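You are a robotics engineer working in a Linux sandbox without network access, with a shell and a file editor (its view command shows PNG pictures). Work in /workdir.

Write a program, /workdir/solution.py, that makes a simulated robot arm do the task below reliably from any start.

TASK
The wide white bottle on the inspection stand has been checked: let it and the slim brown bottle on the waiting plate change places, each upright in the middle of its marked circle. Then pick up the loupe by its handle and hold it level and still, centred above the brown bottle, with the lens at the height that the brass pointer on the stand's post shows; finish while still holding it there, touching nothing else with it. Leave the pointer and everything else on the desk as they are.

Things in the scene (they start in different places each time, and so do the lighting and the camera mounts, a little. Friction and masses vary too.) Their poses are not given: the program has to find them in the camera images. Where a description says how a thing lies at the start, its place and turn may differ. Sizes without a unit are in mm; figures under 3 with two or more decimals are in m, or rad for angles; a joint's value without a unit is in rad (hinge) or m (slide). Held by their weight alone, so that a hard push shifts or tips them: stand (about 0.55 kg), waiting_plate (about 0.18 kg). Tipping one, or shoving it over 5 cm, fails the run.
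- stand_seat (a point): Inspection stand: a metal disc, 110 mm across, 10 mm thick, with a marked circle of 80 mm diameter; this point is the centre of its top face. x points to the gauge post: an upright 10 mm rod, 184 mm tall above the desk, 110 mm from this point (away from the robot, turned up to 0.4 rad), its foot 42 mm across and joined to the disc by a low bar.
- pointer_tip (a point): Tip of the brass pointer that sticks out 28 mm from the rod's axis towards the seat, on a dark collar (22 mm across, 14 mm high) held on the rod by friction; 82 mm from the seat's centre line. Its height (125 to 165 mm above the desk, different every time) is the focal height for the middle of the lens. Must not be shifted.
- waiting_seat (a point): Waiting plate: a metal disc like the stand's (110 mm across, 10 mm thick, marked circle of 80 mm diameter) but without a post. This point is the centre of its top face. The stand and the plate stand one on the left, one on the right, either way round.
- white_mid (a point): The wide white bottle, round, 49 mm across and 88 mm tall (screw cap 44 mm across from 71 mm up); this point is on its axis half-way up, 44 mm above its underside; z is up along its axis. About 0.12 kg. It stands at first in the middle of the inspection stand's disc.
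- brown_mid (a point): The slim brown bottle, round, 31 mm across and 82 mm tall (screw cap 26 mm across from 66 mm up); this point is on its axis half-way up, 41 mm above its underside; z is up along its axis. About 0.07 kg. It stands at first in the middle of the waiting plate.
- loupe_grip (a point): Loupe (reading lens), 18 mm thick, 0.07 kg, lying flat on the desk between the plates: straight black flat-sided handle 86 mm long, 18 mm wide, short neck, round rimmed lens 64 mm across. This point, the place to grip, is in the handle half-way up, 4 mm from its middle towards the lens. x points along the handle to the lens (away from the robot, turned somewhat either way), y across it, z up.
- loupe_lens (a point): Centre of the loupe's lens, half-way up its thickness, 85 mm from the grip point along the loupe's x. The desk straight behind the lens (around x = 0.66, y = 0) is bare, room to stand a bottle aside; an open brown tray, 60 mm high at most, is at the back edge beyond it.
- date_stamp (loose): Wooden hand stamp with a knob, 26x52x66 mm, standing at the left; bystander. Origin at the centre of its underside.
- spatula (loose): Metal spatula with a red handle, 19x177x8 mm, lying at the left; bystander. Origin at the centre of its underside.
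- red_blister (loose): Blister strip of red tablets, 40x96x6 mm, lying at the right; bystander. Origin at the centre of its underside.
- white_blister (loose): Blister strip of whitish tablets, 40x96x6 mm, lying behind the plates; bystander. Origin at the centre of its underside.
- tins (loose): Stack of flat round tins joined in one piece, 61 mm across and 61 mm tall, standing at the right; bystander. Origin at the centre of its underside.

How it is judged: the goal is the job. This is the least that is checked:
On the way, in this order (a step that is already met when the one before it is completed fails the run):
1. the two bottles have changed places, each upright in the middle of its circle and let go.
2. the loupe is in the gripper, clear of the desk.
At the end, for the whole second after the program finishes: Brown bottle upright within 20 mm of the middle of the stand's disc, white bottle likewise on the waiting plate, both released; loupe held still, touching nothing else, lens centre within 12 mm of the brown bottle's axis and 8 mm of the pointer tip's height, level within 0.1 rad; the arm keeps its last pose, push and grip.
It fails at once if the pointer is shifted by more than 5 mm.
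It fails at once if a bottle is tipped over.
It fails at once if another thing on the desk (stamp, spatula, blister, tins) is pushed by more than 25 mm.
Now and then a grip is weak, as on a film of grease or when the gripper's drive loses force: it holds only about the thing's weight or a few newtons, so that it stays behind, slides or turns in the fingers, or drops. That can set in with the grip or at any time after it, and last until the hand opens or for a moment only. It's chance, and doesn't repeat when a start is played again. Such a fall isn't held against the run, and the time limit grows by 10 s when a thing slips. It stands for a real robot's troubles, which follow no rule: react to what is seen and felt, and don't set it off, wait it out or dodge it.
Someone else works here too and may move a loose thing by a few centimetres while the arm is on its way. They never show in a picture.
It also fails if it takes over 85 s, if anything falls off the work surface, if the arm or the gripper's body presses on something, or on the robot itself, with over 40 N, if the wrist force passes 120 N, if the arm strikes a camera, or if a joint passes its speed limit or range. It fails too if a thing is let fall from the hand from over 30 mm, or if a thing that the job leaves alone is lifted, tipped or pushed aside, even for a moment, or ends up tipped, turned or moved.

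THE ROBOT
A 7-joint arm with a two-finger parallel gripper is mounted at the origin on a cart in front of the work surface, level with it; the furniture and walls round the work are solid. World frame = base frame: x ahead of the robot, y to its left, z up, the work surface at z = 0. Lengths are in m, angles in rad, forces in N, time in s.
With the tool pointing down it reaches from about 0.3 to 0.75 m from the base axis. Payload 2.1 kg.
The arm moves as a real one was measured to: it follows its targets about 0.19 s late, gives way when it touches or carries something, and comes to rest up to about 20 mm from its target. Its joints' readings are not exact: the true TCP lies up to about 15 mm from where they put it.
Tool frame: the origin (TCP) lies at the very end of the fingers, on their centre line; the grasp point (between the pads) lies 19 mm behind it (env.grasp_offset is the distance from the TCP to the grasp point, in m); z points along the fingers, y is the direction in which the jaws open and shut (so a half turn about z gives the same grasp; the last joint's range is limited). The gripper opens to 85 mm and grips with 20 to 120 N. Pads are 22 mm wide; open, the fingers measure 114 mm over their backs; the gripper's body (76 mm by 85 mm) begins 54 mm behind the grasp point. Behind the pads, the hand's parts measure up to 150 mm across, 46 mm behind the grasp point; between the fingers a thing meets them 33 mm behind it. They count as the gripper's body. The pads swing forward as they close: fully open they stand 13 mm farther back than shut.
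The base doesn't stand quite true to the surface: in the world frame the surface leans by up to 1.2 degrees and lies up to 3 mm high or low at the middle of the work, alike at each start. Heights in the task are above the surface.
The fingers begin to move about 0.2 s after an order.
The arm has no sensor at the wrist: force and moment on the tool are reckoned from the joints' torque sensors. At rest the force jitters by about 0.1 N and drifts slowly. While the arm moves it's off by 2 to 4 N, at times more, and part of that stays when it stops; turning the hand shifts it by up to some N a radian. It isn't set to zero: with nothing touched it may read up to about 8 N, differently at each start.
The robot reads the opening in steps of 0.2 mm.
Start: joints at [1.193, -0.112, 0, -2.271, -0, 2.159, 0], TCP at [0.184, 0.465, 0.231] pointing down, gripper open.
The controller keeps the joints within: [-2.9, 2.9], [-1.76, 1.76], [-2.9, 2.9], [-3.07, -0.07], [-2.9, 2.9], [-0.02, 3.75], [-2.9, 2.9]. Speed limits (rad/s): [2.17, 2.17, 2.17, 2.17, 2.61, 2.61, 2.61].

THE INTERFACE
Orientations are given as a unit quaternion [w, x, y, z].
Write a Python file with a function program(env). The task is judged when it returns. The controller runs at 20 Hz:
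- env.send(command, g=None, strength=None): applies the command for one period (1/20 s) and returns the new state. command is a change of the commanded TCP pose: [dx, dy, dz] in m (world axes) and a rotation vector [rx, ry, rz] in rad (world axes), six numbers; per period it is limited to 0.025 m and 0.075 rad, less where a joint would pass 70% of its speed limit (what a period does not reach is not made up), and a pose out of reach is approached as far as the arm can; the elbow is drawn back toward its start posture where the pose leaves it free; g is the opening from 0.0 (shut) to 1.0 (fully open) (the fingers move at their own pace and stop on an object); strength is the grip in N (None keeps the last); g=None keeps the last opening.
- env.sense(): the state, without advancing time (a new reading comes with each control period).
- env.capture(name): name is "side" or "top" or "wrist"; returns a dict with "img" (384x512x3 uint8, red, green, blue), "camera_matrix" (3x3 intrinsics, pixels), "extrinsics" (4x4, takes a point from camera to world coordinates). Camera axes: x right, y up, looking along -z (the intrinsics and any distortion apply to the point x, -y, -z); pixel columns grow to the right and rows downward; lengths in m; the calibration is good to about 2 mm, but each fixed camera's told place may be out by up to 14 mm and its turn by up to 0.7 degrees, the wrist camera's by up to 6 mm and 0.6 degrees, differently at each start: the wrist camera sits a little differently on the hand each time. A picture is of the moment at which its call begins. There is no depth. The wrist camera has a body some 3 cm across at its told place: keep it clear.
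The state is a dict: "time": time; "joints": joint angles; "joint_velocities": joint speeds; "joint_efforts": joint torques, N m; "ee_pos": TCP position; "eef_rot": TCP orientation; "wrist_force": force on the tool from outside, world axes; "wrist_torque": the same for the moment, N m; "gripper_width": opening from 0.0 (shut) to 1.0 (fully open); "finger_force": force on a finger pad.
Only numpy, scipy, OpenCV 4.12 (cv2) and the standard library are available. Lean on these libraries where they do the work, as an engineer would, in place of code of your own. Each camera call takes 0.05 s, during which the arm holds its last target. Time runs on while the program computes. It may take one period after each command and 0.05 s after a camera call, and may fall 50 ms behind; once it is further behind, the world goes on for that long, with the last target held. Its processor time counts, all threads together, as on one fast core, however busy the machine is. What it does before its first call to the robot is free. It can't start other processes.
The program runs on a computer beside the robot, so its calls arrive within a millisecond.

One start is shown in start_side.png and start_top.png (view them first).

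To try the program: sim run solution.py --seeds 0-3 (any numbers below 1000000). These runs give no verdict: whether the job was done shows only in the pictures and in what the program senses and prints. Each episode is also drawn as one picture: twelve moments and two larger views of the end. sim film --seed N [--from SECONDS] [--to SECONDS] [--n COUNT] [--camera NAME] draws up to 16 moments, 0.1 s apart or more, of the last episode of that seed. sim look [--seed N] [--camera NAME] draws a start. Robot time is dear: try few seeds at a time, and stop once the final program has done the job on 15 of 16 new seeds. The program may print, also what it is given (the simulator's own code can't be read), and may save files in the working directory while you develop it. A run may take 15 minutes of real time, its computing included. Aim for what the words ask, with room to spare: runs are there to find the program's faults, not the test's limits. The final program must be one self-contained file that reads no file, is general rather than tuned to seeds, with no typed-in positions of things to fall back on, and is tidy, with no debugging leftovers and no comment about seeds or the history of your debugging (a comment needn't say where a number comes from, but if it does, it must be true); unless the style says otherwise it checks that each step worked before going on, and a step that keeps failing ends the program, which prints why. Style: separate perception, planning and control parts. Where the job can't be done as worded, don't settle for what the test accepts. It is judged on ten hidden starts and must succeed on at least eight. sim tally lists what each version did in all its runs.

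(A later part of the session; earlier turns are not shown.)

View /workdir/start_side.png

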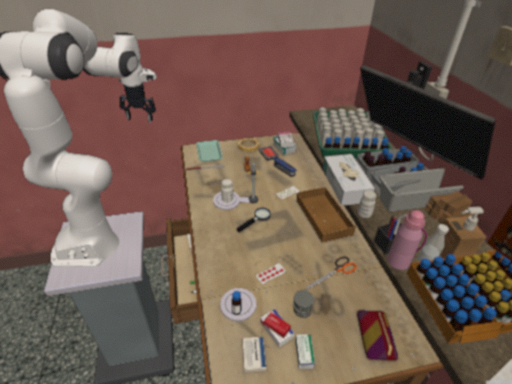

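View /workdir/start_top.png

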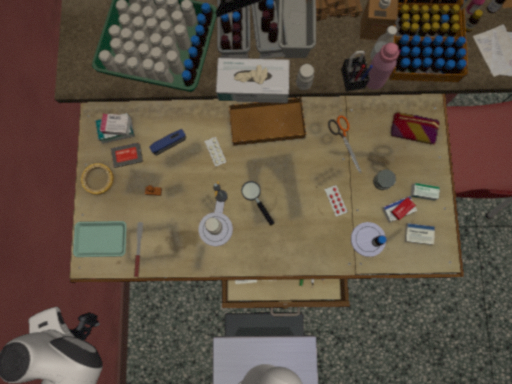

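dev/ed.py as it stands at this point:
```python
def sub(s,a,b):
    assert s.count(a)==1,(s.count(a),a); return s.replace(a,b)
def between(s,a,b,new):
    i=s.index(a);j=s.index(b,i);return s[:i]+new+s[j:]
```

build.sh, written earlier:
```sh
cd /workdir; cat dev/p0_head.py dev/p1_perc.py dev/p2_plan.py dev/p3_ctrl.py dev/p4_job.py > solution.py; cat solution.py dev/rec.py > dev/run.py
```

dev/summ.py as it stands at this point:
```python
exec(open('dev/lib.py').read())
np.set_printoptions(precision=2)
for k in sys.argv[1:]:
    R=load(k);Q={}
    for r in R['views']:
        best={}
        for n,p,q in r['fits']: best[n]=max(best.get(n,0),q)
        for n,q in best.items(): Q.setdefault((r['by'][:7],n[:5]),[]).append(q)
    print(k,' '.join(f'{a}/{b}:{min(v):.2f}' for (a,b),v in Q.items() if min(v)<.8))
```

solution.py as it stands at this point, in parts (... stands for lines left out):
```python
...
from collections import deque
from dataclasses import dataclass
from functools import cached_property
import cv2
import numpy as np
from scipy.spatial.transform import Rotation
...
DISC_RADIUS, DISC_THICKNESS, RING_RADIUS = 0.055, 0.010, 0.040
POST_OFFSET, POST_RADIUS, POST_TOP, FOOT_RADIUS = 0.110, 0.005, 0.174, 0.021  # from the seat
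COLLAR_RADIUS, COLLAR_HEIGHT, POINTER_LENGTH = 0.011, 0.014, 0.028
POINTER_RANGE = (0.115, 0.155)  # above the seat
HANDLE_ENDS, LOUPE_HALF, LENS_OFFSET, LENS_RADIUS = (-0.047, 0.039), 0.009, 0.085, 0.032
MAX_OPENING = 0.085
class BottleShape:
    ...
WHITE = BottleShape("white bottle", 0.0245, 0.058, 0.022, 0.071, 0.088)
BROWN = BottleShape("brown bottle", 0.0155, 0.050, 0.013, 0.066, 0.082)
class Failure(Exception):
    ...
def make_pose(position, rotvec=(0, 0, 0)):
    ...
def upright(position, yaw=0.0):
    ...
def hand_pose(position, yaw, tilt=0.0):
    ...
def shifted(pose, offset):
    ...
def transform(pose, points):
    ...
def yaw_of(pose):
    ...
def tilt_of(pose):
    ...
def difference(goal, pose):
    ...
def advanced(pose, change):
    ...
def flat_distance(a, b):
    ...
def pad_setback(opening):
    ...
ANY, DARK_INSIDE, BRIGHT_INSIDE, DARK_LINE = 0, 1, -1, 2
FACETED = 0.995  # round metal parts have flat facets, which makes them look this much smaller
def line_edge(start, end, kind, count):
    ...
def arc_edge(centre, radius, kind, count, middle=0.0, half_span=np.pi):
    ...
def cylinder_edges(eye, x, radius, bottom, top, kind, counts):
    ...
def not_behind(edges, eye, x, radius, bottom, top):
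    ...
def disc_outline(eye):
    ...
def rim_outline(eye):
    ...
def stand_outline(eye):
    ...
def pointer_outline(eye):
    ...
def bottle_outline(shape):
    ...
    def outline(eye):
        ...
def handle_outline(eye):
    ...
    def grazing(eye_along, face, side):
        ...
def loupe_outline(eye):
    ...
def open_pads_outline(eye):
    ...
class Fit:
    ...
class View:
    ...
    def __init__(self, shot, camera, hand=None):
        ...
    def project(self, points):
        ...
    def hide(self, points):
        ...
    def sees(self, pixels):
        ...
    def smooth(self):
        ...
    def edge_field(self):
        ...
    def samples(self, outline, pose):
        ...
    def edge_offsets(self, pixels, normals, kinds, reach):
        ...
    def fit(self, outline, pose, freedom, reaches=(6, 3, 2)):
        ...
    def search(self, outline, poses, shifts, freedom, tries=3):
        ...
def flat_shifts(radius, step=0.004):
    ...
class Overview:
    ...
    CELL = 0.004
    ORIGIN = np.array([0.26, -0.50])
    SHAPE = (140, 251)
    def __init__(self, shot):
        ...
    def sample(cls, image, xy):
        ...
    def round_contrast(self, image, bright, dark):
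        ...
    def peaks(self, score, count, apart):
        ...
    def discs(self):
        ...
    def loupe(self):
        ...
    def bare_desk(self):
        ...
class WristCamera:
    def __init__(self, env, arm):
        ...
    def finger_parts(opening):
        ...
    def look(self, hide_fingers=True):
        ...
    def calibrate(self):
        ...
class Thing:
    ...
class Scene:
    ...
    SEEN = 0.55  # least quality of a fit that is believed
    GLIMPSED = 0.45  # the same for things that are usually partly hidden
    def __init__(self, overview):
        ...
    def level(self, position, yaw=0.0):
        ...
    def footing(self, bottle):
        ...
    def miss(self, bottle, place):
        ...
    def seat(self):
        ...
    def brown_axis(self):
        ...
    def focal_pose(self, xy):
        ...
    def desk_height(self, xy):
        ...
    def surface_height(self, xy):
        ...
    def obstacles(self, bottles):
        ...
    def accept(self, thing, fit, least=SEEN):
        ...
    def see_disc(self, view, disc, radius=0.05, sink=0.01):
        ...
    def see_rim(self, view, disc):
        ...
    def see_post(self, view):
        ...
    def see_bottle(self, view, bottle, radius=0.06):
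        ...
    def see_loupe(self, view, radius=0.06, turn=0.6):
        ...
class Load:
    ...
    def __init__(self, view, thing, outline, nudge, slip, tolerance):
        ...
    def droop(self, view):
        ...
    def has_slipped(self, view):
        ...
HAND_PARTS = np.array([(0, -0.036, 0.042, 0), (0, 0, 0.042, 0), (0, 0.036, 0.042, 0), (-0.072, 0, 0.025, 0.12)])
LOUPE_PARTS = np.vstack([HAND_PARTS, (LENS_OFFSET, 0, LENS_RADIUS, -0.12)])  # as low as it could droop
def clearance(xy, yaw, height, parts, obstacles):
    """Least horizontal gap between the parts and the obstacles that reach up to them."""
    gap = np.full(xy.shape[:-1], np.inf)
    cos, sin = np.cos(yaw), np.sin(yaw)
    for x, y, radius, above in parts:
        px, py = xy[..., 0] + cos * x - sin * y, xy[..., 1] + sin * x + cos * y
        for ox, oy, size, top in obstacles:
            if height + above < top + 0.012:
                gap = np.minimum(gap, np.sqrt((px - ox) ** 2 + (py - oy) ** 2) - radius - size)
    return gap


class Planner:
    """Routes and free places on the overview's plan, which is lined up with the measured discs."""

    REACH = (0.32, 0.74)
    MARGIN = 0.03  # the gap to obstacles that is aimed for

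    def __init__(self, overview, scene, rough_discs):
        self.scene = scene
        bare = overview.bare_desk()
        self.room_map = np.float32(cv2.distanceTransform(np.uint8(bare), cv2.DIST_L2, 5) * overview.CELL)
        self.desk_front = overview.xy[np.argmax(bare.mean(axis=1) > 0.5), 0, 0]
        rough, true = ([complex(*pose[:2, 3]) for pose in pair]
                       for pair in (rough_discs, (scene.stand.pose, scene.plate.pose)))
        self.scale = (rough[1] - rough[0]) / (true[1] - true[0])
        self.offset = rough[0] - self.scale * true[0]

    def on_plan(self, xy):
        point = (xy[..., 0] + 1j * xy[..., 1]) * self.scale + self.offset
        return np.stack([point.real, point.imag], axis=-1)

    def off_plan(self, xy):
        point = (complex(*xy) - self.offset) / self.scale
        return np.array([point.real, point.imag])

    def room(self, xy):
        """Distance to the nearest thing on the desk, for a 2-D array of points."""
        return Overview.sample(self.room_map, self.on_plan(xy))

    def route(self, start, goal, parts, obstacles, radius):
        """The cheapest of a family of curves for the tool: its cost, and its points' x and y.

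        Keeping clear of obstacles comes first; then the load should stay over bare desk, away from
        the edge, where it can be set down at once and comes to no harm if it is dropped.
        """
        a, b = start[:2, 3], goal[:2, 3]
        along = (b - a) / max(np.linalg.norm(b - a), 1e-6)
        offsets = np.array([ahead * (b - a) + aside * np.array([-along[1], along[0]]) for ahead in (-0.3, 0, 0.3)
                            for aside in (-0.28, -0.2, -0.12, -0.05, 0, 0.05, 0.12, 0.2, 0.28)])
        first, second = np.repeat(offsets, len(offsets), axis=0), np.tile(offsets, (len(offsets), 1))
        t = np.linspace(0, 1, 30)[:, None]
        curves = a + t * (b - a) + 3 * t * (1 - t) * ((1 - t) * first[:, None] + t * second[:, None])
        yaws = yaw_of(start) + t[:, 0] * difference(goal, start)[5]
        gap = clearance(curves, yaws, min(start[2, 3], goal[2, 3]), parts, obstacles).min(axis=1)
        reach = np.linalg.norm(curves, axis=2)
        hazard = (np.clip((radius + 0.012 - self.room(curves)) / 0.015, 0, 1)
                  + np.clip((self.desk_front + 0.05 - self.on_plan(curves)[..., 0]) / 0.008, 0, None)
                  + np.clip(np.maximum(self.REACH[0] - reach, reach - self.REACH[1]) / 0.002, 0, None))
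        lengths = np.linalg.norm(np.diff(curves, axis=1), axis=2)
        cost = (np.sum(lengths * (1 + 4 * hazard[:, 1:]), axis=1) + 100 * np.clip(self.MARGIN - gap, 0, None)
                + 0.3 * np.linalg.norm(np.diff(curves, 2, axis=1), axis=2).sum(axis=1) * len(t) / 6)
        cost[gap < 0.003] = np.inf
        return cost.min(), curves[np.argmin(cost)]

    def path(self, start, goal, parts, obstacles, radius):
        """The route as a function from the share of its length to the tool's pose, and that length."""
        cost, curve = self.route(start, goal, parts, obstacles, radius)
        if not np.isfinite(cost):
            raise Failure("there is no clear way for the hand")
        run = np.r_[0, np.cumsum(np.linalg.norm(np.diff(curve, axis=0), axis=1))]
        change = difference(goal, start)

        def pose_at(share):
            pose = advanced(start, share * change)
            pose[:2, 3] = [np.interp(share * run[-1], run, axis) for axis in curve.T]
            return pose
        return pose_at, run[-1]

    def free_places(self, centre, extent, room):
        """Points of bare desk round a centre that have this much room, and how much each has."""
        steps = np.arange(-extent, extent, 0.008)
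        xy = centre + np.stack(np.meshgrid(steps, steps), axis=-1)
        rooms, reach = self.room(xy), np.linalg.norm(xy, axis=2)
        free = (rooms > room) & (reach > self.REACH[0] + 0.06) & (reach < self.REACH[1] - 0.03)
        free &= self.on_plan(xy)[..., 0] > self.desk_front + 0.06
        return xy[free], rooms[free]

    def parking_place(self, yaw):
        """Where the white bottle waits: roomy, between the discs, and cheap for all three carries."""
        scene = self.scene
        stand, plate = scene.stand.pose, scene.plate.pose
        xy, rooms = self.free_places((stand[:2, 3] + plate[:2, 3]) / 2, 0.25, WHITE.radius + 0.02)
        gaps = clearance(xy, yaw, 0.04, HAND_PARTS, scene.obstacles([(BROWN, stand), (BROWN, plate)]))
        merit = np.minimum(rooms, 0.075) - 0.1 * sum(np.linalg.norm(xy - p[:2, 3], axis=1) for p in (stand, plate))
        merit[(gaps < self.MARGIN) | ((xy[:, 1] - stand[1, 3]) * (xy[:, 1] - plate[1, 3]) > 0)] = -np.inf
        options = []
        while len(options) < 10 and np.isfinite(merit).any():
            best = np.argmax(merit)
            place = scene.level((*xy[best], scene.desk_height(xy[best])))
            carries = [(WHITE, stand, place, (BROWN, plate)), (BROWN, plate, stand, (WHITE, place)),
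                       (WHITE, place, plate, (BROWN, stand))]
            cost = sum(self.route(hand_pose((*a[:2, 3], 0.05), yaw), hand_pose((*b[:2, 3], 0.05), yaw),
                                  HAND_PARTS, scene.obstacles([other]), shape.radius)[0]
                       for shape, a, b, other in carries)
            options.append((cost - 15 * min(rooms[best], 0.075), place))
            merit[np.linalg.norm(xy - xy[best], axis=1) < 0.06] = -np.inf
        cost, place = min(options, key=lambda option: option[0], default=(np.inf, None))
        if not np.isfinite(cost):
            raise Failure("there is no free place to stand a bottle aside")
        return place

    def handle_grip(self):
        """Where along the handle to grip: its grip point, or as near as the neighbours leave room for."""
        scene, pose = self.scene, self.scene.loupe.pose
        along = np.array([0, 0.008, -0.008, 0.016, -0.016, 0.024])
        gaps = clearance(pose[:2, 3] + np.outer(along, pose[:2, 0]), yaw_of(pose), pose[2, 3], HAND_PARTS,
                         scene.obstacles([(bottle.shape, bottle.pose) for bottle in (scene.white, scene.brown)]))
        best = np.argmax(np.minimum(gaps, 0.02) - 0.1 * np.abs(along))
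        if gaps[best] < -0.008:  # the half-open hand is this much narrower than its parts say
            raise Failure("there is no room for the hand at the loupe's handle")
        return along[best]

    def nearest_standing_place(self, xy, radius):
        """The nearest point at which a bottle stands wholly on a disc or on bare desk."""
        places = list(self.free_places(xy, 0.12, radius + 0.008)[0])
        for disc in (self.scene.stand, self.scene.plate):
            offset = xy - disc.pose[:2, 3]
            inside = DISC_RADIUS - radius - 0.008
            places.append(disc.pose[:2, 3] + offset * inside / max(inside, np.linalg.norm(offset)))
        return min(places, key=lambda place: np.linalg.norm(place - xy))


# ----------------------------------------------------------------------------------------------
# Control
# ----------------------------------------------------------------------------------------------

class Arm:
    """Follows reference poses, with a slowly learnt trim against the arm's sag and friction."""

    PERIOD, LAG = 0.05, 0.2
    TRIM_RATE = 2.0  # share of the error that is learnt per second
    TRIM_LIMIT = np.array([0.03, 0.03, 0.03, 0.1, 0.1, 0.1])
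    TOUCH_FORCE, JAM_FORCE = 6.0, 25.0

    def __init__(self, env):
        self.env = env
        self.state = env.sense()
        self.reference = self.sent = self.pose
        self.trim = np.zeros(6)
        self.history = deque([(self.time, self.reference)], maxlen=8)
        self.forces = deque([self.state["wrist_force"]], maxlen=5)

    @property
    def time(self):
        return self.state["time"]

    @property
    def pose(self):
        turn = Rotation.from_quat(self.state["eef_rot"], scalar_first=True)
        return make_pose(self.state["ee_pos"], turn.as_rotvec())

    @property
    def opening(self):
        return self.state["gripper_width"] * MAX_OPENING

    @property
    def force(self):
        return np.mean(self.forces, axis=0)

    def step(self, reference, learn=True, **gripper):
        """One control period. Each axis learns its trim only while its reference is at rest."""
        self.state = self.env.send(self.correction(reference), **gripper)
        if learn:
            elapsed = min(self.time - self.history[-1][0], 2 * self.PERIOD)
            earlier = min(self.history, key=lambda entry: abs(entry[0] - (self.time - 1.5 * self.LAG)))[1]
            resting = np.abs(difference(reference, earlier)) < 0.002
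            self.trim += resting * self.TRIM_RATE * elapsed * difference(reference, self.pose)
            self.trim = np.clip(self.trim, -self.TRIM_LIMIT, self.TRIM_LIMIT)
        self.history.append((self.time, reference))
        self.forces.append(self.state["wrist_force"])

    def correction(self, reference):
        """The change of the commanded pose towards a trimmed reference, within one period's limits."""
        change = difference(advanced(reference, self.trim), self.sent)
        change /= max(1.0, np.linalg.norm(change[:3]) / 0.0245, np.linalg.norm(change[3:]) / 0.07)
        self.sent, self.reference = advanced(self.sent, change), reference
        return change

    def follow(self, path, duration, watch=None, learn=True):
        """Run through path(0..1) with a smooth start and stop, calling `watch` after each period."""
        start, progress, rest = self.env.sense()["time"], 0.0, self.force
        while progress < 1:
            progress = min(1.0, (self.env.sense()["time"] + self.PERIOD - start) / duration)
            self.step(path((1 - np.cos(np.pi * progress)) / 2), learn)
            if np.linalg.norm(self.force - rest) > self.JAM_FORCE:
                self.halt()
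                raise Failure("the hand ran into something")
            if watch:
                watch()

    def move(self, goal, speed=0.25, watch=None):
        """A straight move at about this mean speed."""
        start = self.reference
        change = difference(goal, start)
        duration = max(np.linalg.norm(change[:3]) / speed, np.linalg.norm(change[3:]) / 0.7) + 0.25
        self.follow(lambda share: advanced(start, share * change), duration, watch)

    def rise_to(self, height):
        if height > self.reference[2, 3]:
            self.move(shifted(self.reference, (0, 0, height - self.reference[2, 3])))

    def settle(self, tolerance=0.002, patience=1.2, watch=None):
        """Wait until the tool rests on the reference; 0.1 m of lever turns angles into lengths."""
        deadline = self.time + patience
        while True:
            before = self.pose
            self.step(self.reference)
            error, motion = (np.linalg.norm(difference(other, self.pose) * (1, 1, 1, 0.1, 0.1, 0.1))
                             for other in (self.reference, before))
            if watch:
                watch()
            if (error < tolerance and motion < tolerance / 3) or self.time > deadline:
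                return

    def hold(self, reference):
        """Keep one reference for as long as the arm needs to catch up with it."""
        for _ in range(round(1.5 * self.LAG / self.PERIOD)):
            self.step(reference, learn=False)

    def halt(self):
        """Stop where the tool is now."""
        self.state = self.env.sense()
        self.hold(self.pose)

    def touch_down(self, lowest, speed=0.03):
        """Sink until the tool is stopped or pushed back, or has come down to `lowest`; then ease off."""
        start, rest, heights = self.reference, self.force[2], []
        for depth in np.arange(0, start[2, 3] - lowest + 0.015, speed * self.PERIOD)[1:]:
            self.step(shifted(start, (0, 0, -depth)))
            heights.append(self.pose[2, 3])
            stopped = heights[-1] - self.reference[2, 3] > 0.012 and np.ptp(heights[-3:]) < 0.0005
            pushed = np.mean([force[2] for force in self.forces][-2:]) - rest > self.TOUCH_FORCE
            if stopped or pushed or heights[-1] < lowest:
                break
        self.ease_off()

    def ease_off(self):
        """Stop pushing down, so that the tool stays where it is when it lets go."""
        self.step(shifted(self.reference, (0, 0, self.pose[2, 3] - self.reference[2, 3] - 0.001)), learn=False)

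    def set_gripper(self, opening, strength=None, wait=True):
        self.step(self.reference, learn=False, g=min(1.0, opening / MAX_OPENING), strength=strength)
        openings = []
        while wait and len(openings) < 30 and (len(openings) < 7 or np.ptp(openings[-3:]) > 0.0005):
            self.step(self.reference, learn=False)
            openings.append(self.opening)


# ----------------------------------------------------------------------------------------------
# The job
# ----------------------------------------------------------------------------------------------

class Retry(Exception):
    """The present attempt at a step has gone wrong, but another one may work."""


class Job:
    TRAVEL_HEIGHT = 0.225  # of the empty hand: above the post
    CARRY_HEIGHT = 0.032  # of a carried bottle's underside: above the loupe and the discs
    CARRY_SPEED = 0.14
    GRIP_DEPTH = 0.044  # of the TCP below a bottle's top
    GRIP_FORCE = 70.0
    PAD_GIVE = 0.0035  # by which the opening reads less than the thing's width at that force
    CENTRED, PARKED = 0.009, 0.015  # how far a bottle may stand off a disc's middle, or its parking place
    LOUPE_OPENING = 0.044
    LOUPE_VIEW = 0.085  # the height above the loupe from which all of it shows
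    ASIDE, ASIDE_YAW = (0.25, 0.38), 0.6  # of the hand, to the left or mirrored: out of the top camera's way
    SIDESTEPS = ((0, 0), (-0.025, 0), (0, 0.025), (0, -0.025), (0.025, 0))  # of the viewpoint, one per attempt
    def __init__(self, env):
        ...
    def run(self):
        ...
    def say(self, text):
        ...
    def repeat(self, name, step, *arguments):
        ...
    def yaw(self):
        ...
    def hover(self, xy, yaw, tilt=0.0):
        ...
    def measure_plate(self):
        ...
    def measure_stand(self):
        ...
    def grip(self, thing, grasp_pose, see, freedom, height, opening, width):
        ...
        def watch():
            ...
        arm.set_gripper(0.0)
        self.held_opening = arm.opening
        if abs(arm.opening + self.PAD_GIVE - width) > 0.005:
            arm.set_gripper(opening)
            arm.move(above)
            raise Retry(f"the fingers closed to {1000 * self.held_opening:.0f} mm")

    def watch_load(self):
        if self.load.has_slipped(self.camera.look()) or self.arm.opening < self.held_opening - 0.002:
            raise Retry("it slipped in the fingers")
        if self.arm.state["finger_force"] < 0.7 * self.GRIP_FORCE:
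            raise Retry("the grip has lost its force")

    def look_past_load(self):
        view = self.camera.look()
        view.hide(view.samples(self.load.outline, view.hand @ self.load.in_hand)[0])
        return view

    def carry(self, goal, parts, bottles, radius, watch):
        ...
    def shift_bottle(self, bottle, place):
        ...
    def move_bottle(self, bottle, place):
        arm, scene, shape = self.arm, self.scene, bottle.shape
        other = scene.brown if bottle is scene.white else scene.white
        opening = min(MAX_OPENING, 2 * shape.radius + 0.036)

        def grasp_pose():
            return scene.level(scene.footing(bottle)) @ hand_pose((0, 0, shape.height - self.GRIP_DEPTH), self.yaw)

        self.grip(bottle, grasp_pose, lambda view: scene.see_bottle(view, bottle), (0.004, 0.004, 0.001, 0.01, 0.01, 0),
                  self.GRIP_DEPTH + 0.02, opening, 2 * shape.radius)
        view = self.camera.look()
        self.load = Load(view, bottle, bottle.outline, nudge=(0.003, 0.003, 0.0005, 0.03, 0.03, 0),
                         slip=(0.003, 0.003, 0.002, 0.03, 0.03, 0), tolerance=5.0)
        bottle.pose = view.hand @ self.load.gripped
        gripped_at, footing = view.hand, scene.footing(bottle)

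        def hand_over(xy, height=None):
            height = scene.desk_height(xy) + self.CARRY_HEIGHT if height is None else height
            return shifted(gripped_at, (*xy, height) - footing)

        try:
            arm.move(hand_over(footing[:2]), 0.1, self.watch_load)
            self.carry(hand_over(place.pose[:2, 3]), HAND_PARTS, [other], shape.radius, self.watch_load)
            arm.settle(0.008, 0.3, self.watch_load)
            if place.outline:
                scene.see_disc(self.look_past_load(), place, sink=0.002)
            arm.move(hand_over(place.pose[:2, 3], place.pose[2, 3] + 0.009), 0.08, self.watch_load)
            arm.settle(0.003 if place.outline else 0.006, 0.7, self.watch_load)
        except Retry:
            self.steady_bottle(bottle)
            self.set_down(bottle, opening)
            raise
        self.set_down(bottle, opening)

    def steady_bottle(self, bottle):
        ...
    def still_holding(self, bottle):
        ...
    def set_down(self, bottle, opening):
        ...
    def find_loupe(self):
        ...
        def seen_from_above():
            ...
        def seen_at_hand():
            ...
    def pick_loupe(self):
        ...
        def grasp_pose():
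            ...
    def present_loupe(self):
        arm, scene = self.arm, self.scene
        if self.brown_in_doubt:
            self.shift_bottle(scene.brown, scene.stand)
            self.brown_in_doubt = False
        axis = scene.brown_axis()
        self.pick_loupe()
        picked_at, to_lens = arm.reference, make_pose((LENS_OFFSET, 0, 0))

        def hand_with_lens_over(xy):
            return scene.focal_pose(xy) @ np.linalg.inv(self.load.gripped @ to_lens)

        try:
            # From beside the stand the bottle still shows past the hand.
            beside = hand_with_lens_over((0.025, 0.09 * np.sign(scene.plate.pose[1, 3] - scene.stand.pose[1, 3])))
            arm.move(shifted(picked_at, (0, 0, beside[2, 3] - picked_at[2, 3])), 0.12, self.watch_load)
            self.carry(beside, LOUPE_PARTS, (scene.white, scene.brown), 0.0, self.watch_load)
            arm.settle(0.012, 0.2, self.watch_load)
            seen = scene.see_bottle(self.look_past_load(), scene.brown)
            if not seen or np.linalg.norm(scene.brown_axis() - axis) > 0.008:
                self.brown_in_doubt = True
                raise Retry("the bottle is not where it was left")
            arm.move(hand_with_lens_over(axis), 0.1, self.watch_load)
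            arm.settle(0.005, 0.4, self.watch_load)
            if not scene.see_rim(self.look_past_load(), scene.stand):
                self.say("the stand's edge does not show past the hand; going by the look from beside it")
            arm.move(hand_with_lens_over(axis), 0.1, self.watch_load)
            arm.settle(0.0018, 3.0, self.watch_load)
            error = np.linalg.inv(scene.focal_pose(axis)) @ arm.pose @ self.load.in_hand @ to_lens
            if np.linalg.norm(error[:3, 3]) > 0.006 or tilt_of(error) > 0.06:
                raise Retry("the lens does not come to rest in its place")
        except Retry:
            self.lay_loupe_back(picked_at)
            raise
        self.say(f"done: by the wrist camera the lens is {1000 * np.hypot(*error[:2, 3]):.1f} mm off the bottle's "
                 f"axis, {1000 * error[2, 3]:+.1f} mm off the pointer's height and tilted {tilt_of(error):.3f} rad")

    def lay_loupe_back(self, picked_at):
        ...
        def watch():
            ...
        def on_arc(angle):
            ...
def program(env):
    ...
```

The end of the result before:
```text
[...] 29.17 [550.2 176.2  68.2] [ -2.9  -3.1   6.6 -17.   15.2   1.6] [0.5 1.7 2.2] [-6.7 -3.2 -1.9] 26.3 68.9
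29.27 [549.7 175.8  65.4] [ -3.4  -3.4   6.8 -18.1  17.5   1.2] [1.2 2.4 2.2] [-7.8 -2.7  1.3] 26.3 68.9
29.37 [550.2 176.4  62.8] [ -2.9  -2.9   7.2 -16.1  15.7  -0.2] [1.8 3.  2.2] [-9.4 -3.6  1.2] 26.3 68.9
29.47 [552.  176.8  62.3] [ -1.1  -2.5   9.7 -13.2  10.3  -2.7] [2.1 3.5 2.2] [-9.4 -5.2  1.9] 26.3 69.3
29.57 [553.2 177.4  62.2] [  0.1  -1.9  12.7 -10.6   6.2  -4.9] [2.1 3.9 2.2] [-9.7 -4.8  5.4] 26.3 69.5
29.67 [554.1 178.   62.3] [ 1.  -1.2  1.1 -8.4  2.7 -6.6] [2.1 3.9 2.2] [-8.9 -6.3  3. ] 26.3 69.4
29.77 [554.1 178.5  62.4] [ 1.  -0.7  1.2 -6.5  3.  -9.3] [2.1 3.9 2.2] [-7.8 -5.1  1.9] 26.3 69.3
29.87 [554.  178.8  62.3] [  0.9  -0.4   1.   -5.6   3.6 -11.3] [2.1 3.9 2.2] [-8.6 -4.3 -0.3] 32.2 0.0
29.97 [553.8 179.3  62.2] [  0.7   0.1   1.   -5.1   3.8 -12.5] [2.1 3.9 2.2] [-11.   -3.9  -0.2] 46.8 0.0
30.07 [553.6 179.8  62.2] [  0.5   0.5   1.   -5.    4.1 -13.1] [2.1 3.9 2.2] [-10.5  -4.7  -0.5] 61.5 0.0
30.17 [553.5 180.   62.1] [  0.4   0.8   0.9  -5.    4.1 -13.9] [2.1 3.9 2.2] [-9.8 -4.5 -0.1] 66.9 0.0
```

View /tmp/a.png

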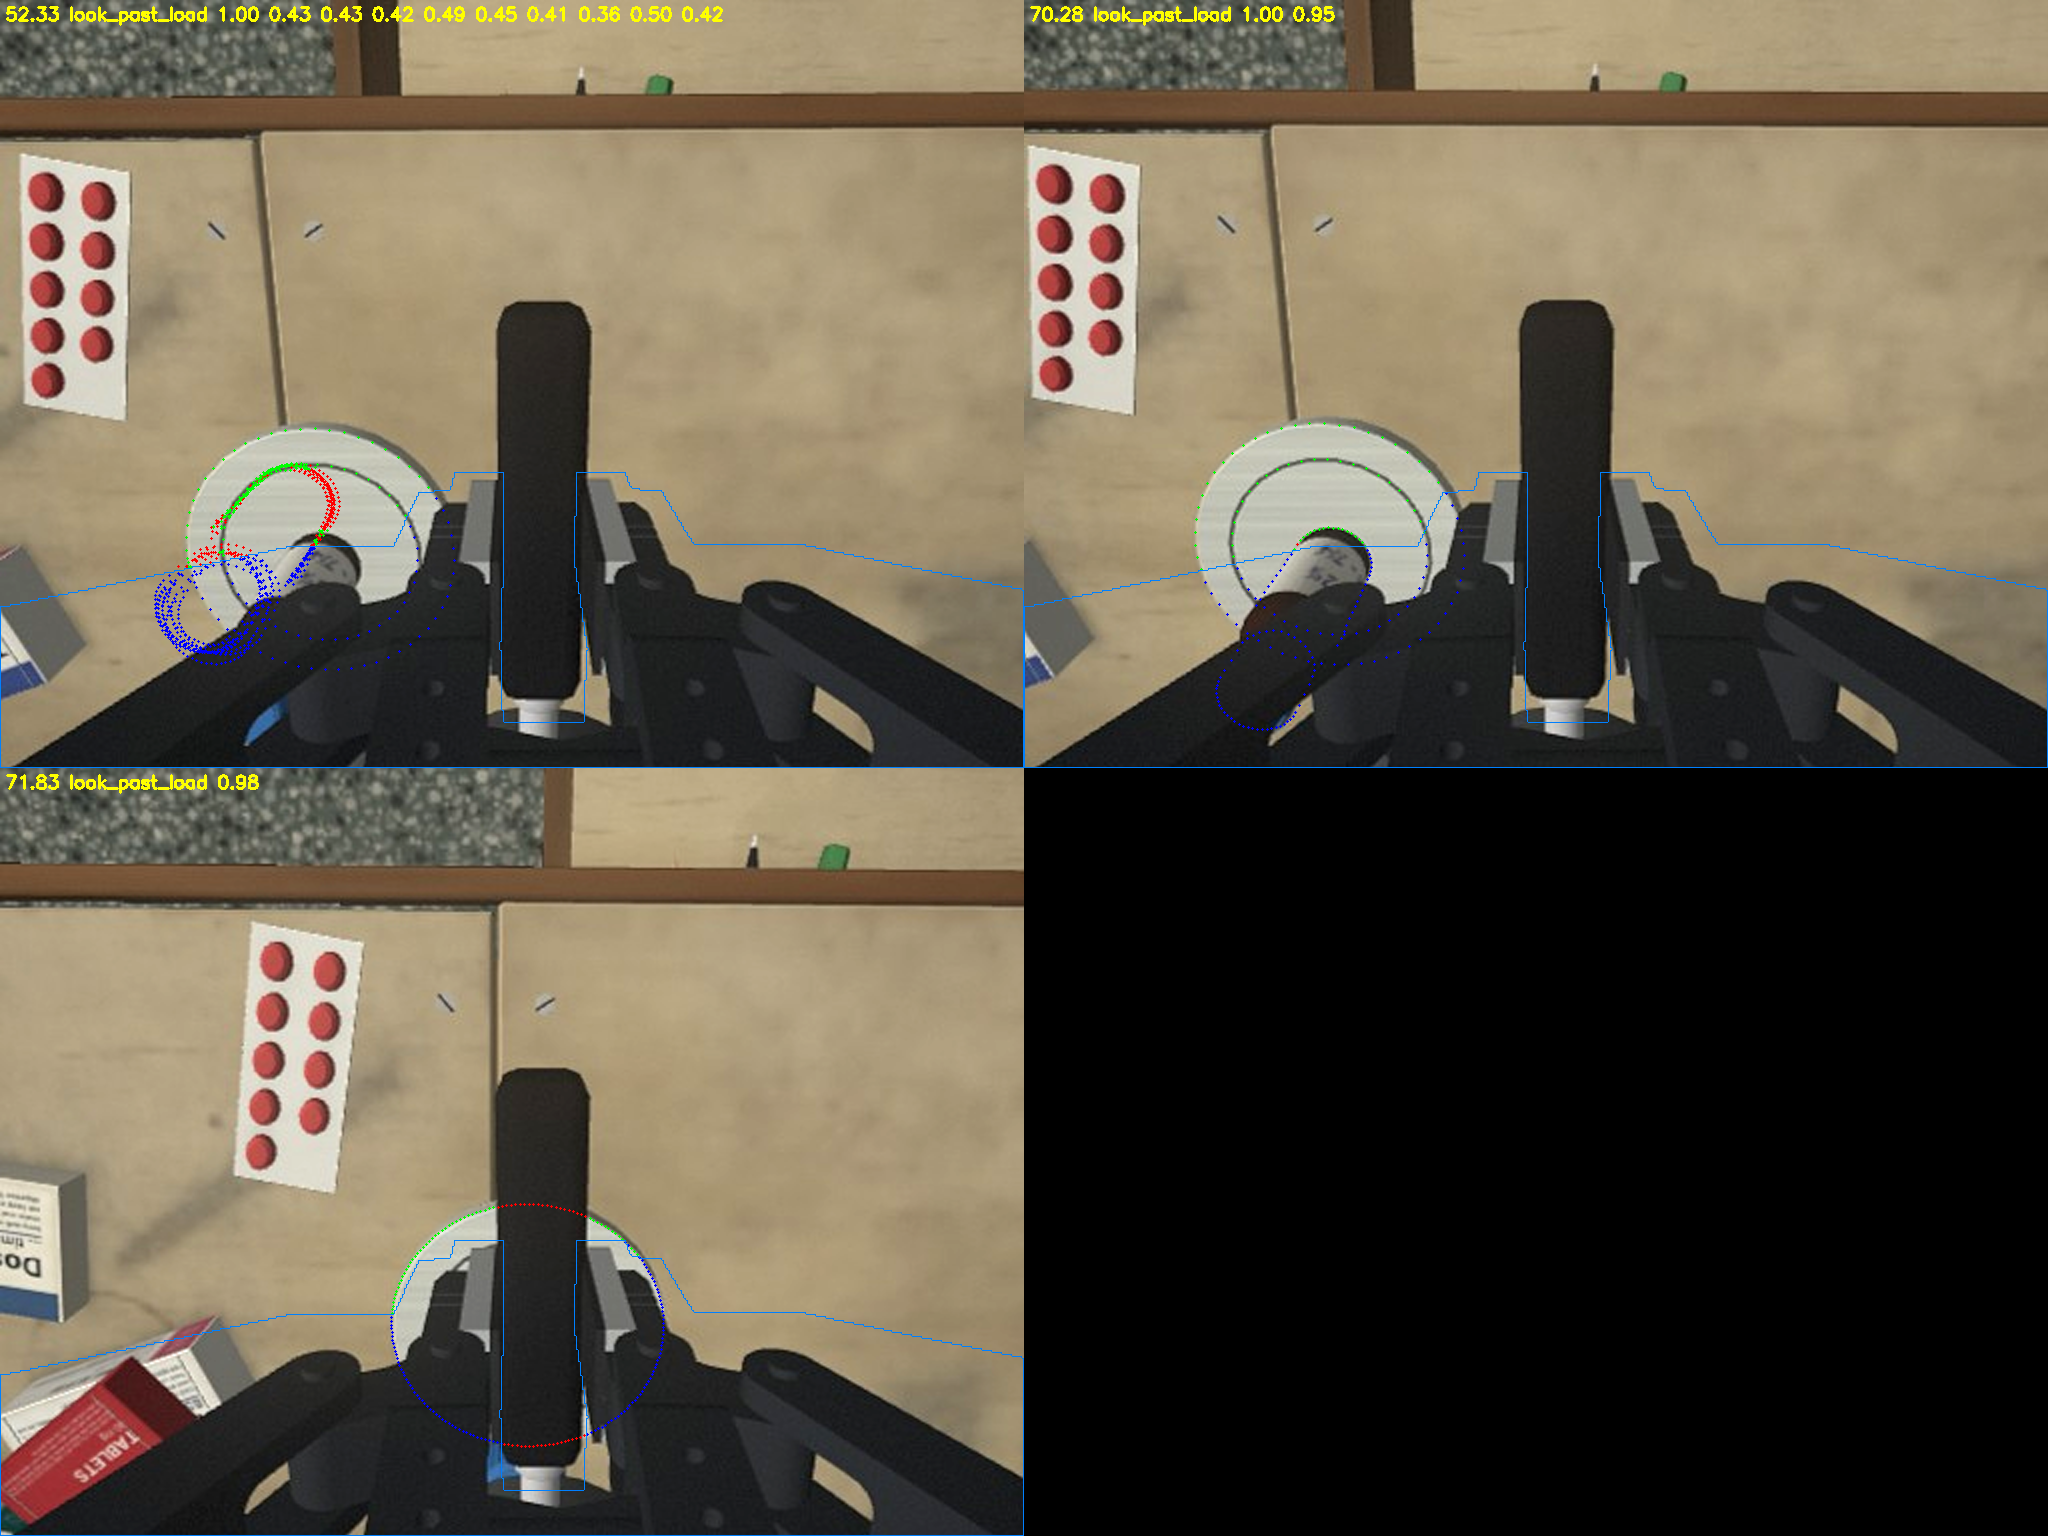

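```bash
cd /workdir && python3 - <<'E'
exec(open('dev/lib.py').read())
R=load(23854); r=at(R,70.28); v=view(r); sc=R['scene']; mount=sc['mount']
for h in (.115,.135,.155):
  for ahead in (.025,.04,.05,.06,.07):
    row=[]
    for aside in (.075,.09,-.09):
        lens=make_pose((ahead,aside,h)); hand=lens@np.linalg.inv(sc['load']@make_pose((LENS_OFFSET,0,0)))
        v.camera=hand@mount
        n=[v.sees(v.samples(bottle_outline(BROWN),make_pose((dx,0,0)))[1]).sum() for dx in (-.008,0,.012)]
        row.append((n,int(v.sees(v.samples(disc_outline,np.eye(4))[1]).sum())))
    print(h,ahead,[([int(a) for a in n],d) for n,d in row])
E
```

```text
0.115 0.025 [([40, 31, 19], 52), ([39, 33, 20], 56), ([38, 30, 17], 54)]
0.115 0.04 [([60, 43, 34], 62), ([63, 50, 37], 71), ([60, 46, 35], 62)]
0.115 0.05 [([73, 63, 42], 70), ([77, 67, 46], 79), ([75, 63, 41], 72)]
0.115 0.06 [([85, 76, 60], 86), ([96, 79, 63], 92), ([88, 77, 60], 90)]
0.115 0.07 [([98, 90, 73], 97), ([98, 98, 77], 103), ([98, 95, 75], 97)]
0.135 0.025 [([54, 41, 29], 58), ([55, 40, 31], 63), ([51, 40, 28], 58)]
0.135 0.04 [([74, 63, 42], 70), ([76, 66, 46], 79), ([74, 63, 41], 69)]
0.135 0.05 [([85, 76, 60], 85), ([90, 78, 62], 91), ([86, 76, 59], 89)]
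0.135 0.06 [([98, 89, 74], 95), ([98, 98, 76], 101), ([98, 91, 74], 95)]
0.135 0.07 [([98, 98, 85], 102), ([98, 98, 90], 108), ([98, 98, 86], 106)]
0.155 0.025 [([66, 57, 40], 64), ([70, 58, 40], 67), ([67, 55, 39], 65)]
0.155 0.04 [([85, 75, 61], 82), ([89, 78, 63], 91), ([85, 75, 59], 83)]
0.155 0.05 [([98, 89, 73], 94), ([98, 98, 75], 102), ([98, 88, 73], 95)]
0.155 0.06 [([98, 98, 85], 101), ([98, 98, 89], 108), ([98, 98, 85], 104)]
0.155 0.07 [([98, 98, 98], 107), ([98, 98, 98], 108), ([98, 98, 98], 108)]
```

```bash
cd /workdir/dev && python3 - <<'E'
from ed import *
s=open('p4_job.py').read()
s=sub(s,"""            # From beside the stand the bottle still shows past the hand.
            beside = hand_with_lens_over((0.025, 0.09 * np.sign(scene.plate.pose[1, 3] - scene.stand.pose[1, 3])))
""","""            inwards = np.sign(scene.plate.pose[1, 3] - scene.stand.pose[1, 3])
            beside = hand_with_lens_over(np.multiply(self.BESIDE, (1, inwards)))
""")
s=sub(s,"    ASIDE, ASIDE_YAW","    BESIDE = (0.06, 0.09)  # of the lens, from the stand's seat: there the bottle still shows past the hand\n    ASIDE, ASIDE_YAW")
open('p4_job.py','w').write(s)
E
cd .. && sh dev/build.sh && awk 'length>120' solution.py; sim run solution.py --seeds 100-103
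```

```text
seed 100: ran (58.78 s, 0.23 s of it while the program computed)
  peaks (forces smoothed over 0.04 s; joint_speed as a share of its limit): {'wrist_N': 8.89, 'joint_speed': 0.59}
  printed:
      5.4 s  the pointer is 146.1 mm above the desk
     17.4 s  the white bottle stands on the parking place, 5.2 mm from the middle
     30.7 s  the brown bottle stands on the stand, 2.9 mm from the middle
     42.5 s  the white bottle stands on the waiting plate, 3.4 mm from the middle
     57.4 s  done: by the wrist camera the lens is 2.1 mm off the bottle's axis, -0.5 mm off the pointer's height and tilted 0.008 rad
seed 101: ran (55.08 s, 0.28 s of it while the program computed)
  peaks (forces smoothed over 0.04 s; joint_speed as a share of its limit): {'wrist_N': 7.25, 'joint_speed': 0.44}
  printed:
      4.1 s  the pointer is 140.0 mm above the desk
     15.4 s  the white bottle stands on the parking place, 4.5 mm from the middle
     29.1 s  the brown bottle stands on the stand, 4.6 mm from the middle
     41.6 s  the white bottle stands on the waiting plate, 1.9 mm from the middle
     53.7 s  done: by the wrist camera the lens is 1.6 mm off the bottle's axis, +1.4 mm off the pointer's height and tilted 0.009 rad
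seed 102: ran (56.84 s, 0.29 s of it while the program computed)
  peaks (forces smoothed over 0.04 s; joint_speed as a share of its limit): {'wrist_N': 8.44, 'joint_speed': 0.46}; upsets: ['loupe was moved 26 mm at 1.9 s']
  printed:
      5.1 s  the pointer is 132.8 mm above the desk
     17.7 s  the white bottle stands on the parking place, 3.7 mm from the middle
     32.5 s  the brown bottle stands on the stand, 3.0 mm from the middle
     43.7 s  the white bottle stands on the waiting plate, 4.0 mm from the middle
     54.5 s  the stand's edge does not show past the hand; going by the look from beside it
     55.5 s  done: by the wrist camera the lens is 1.0 mm off the bottle's axis, -0.4 mm off the pointer's height and tilted 0.001 rad
seed 103: ran (54.48 s, 0.17 s of it while the program computed)
  peaks (forces smoothed over 0.04 s; joint_speed as a share of its limit): {'wrist_N': 8.65, 'joint_speed': 0.44}; upsets: ['loupe was moved 18 mm at 2.8 s']
  printed:
      3.9 s  the pointer is 128.2 mm above the desk
     14.5 s  the white bottle stands on the parking place, 3.7 mm from the middle
     28.6 s  the brown bottle stands on the stand, 4.6 mm from the middle
     41.1 s  the white bottle stands on the waiting plate, 4.8 mm from the middle
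     53.1 s  done: by the wrist camera the lens is 0.6 mm off the bottle's axis, +0.8 mm off the pointer's height and tilted 0.006 rad
seed 100 drawn, picture: /workdir/pics/film_56_100.png
seed 101 drawn, picture: /workdir/pics/film_56_101.png
seed 102 drawn, picture: /workdir/pics/film_56_102.png
seed 103 drawn, picture: /workdir/pics/film_56_103.png
4 run
```

View /workdir/pics/film_56_102.png

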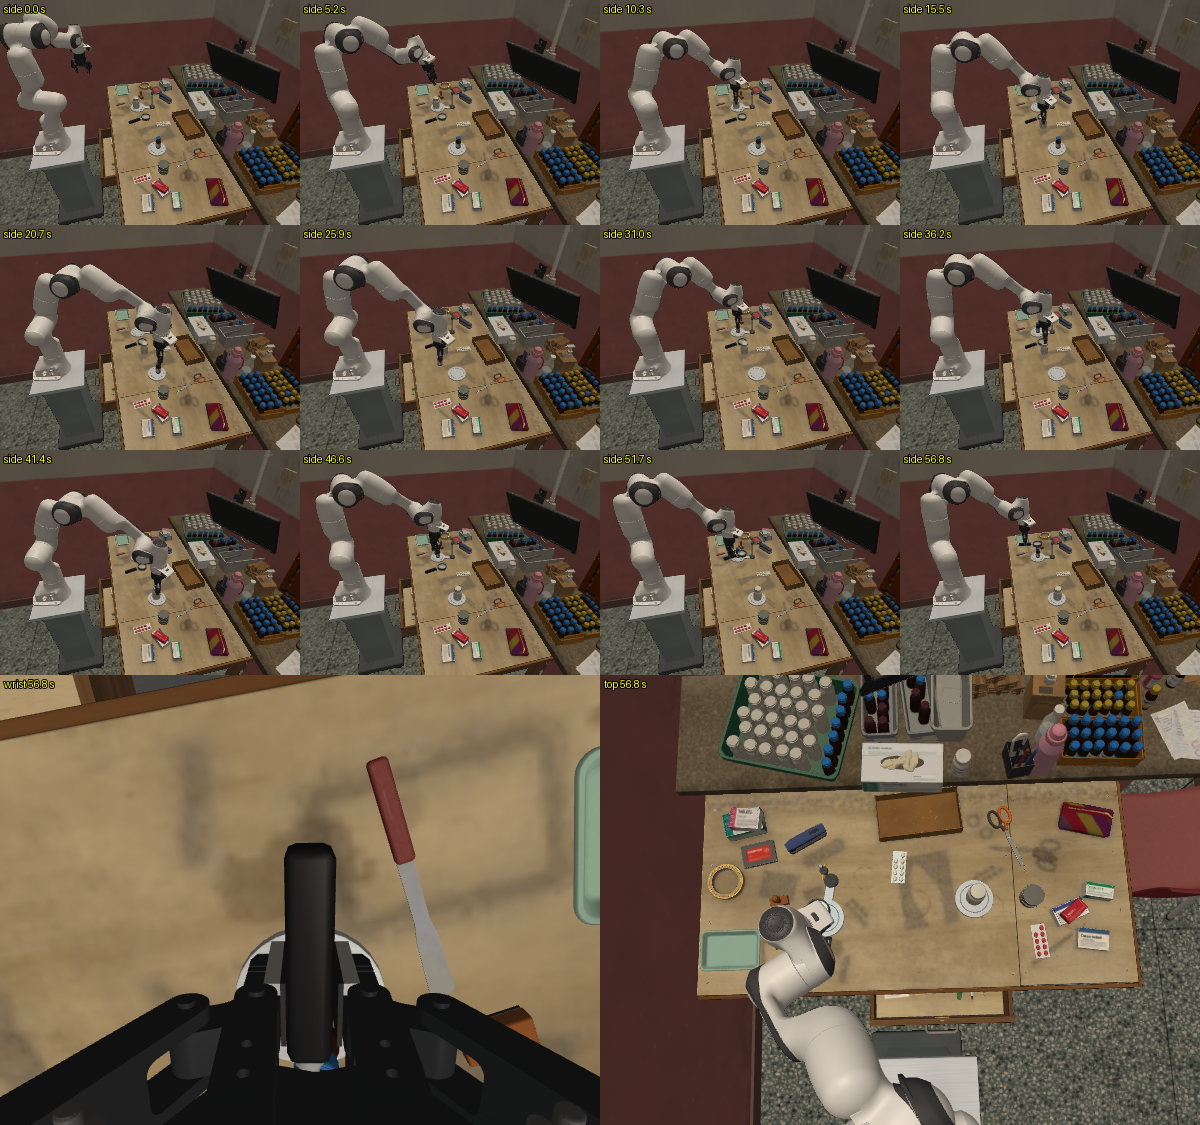

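```bash
cd /workdir && python3 - <<'E'
exec(open('dev/lib.py').read())
for f in sorted(glob.glob('data/rec_*.pkl'),key=os.path.getmtime)[-16:]:
    R=pickle.load(open(f,'rb')); L=[r for r in R['views'] if r['by']=='look_past_load'][-2:]
    if len(L)<2 or not L[1]['fits']: continue
    a,b=L[0]['fits'][0],L[1]['fits'][0]
    v=view(L[1]); sc=R['scene']; out=[]
    for ahead,up in ((0,0),(.01,0),(.015,0),(0,.015)):
        v.camera=shifted(L[1]['camera'],sc['stand'][:3,0]*ahead+(0,0,up))
        out.append(int(v.sees(v.samples(rim_outline,b[1])[1]).sum()))
    print(f[-9:-4],'h %.0f'%(sc['h']*1e3+10),(b[1][:3,3]-a[1][:3,3])*1e3,'%.2f'%b[2],b[0],out, sc['load'][:3,3]*1e3)
E
```

```text
08445 h 147 [-3.1  0.  -0.1] 1.00 rim_outline [88, 105, 113, 99] [-0.8  0.  -6.3]
51108 h 164 [ 3.3  0.6 -0.6] 1.00 rim_outline [98, 113, 118, 107] [-1.1  0.  -6. ]
09174 h 149 [ 3.3  4.1 -0.1] 1.00 rim_outline [95, 111, 116, 105] [-1.1  0.1 -3.2]
27206 h 155 [-4.3 -0.9 -1.2] 1.00 rim_outline [106, 118, 123, 111] [-1.4 -0.  -6. ]
30914 h 165 [-3.1 -0.2 -0.7] 1.00 rim_outline [109, 121, 126, 114] [-0.2 -0.1 -2.8]
68661 h 131 [-3.6  0.1  0.3] 0.98 rim_outline [86, 100, 108, 98] [-0.3  0.  -5.3]
24879 h 134 [-3.4  0.  -0.3] 1.00 rim_outline [106, 120, 124, 113] [ 0.3  0.  -2.8]
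83948 h 152 [3.2 1.6 0.4] 1.00 rim_outline [80, 104, 112, 96] [ 1.8  0.1 -5.2]
04495 h 137 [3.3 0.6 0.3] 1.00 rim_outline [62, 88, 100, 88] [ 0.6 -0.  -6.4]
53734 h 155 [ 3.7  1.  -0.6] 1.00 rim_outline [106, 120, 125, 113] [-3.1  0.1 -5.5]
88639 h 147 [ 4.   1.1 -1.7] 1.00 rim_outline [109, 119, 123, 115] [-0.   0.1 -6.8]
08759 h 152 [-4.4 -1.2 -1.9] 1.00 rim_outline [124, 131, 136, 128] [-16.5  -0.1  -5.2]
29338 h 130 [-4.2 -0.9 -0.5] 1.00 rim_outline [99, 118, 121, 107] [-0.5 -0.  -6.2]
90524 h 153 [ 3.6  1.9 -0.5] 1.00 rim_outline [99, 114, 119, 110] [ 0.7  0.1 -5.6]
54530 h 133 [ 3.3  1.8 -0.6] 0.98 rim_outline [85, 103, 109, 95] [-0.7  0.2 -4.8]
23854 h 126 [-4.7 -0.4 -0.5] 0.98 rim_outline [94, 110, 116, 106] [-0.6 -0.1 -6. ]
```

```bash
cd /workdir && sim run dev/run.py --seeds 102 | grep -v drawn; K=$(ls -t data | head -1 | sed 's/rec_//;s/.pkl//'); python3 dev/valid.py $K; python3 - $K <<'E'
exec(open('dev/lib.py').read())
R=load(sys.argv[1])
listing(R,44,75,skip=('watch_load','watch'))
I=[tile(r,2,False) for r in R['views'] if r['by']=='look_past_load' and r['t']>45]
sheet(I,2)
E
```

View /tmp/a.png

```text
seed 102: ran (57.34 s, 0.34 s of it while the program computed)
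  peaks (forces smoothed over 0.04 s; joint_speed as a share of its limit): {'wrist_N': 8.42, 'joint_speed': 0.46}; upsets: ['loupe was moved 26 mm at 1.9 s']
  printed:
      5.1 s  the pointer is 132.8 mm above the desk
     17.9 s  the white bottle stands on the parking place, 5.0 mm from the middle
     32.7 s  the brown bottle stands on the stand, 2.8 mm from the middle
     43.9 s  the white bottle stands on the waiting plate, 4.2 mm from the middle
     54.7 s  the stand's edge does not show past the hand; going by the look from beside it
     55.6 s  done: by the wrist camera the lens is 1.2 mm off the bottle's axis, -0.9 mm off the pointer's height and tilted 0.002 rad
    rec 47520
1 run
47520 side lens-want [ 0.   0.  -3.8] q1.00 (collar [-0.6  0.  -2.5]) top lens-want [-1.3 -3.9  0. ] q0.35 (collar [-1.  -2.1  0. ]) 
46.09 hover [545.3 127.7 231.5] loupe_ [488.9 108.5  15.9] 1.00
47.59 grip [485.2 107.7  96.1] loupe_ [485.8 112.6  16.1] 0.98
50.09 pick_loupe [486.  113.4  11. ] handle [485.7 113.3  16.1] 1.00
53.14 look_past_load [511.3 170.  132.8] disc_o [556.  256.4  20.2] 0.89 brown  [558.3 255.8  20. ] 0.98
54.79 look_past_load [469.9 271.1 134.9] rim_ou [562.7 264.1  21.1] 0.00
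```

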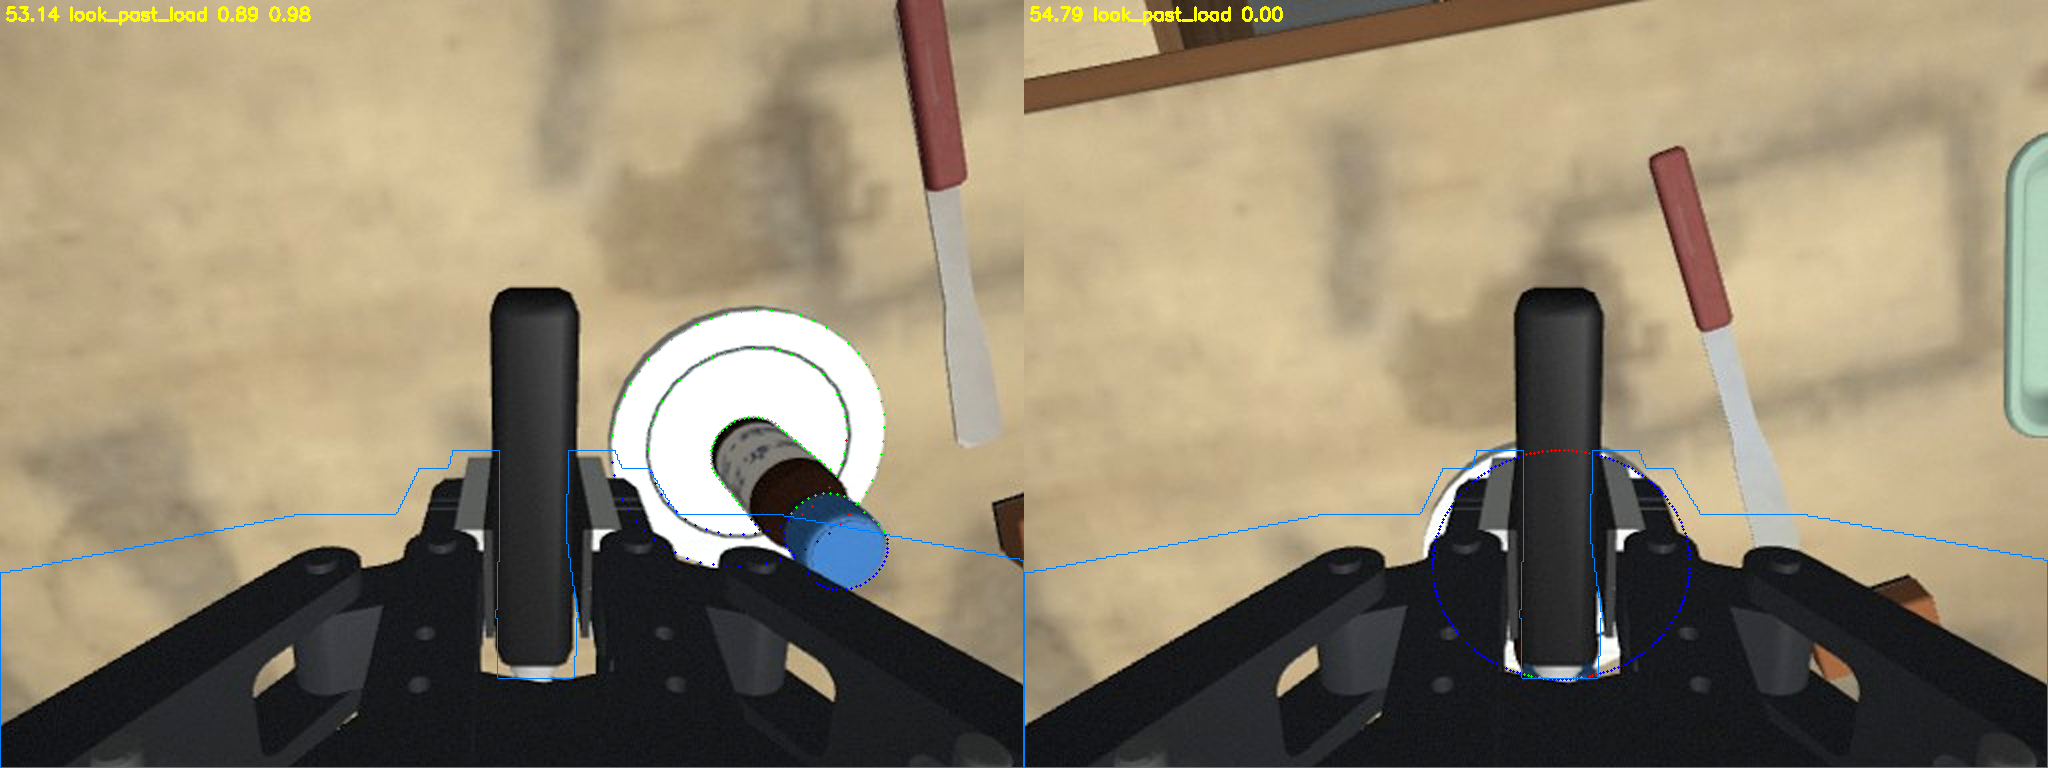

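```bash
cd /workdir && python3 - <<'E'
exec(open('dev/lib.py').read())
for f in sorted(glob.glob('data/rec_*.pkl'),key=os.path.getmtime)[-17:]:
    R=pickle.load(open(f,'rb')); L=[r for r in R['views'] if r['by']=='look_past_load'][-1]
    v=view(L); sc=R['scene']; out=[]
    v.hide(v.samples(handle_outline,L['hand']@sc['load'])[0])
    for ahead,up in ((0,0),(.01,0),(.015,0),(0,.02),(.01,.02),(.01,.03)):
        v.camera=make_pose((ahead,0,.115+up))@np.linalg.inv(sc['load']@make_pose((LENS_OFFSET,0,0)))@sc['mount']
        out.append(int(v.sees(v.samples(rim_outline,np.eye(4))[1]).sum()))
    print(f[-9:-4],out)
E
```

```text
08445 [12, 46, 56, 35, 56, 62]
51108 [32, 56, 59, 31, 61, 64]
09174 [34, 61, 67, 51, 67, 69]
27206 [39, 58, 64, 49, 68, 69]
30914 [35, 55, 62, 32, 59, 63]
68661 [38, 57, 65, 50, 68, 70]
24879 [46, 66, 71, 57, 71, 72]
83948 [11, 48, 59, 27, 57, 59]
04495 [17, 43, 58, 39, 52, 58]
53734 [52, 63, 71, 45, 65, 68]
88639 [39, 60, 65, 50, 69, 73]
08759 [84, 97, 102, 92, 80, 83]
29338 [34, 58, 63, 50, 66, 69]
90524 [28, 60, 66, 47, 67, 69]
54530 [31, 53, 62, 36, 61, 65]
23854 [20, 54, 61, 36, 61, 62]
47520 [23, 54, 58, 26, 56, 60]
```

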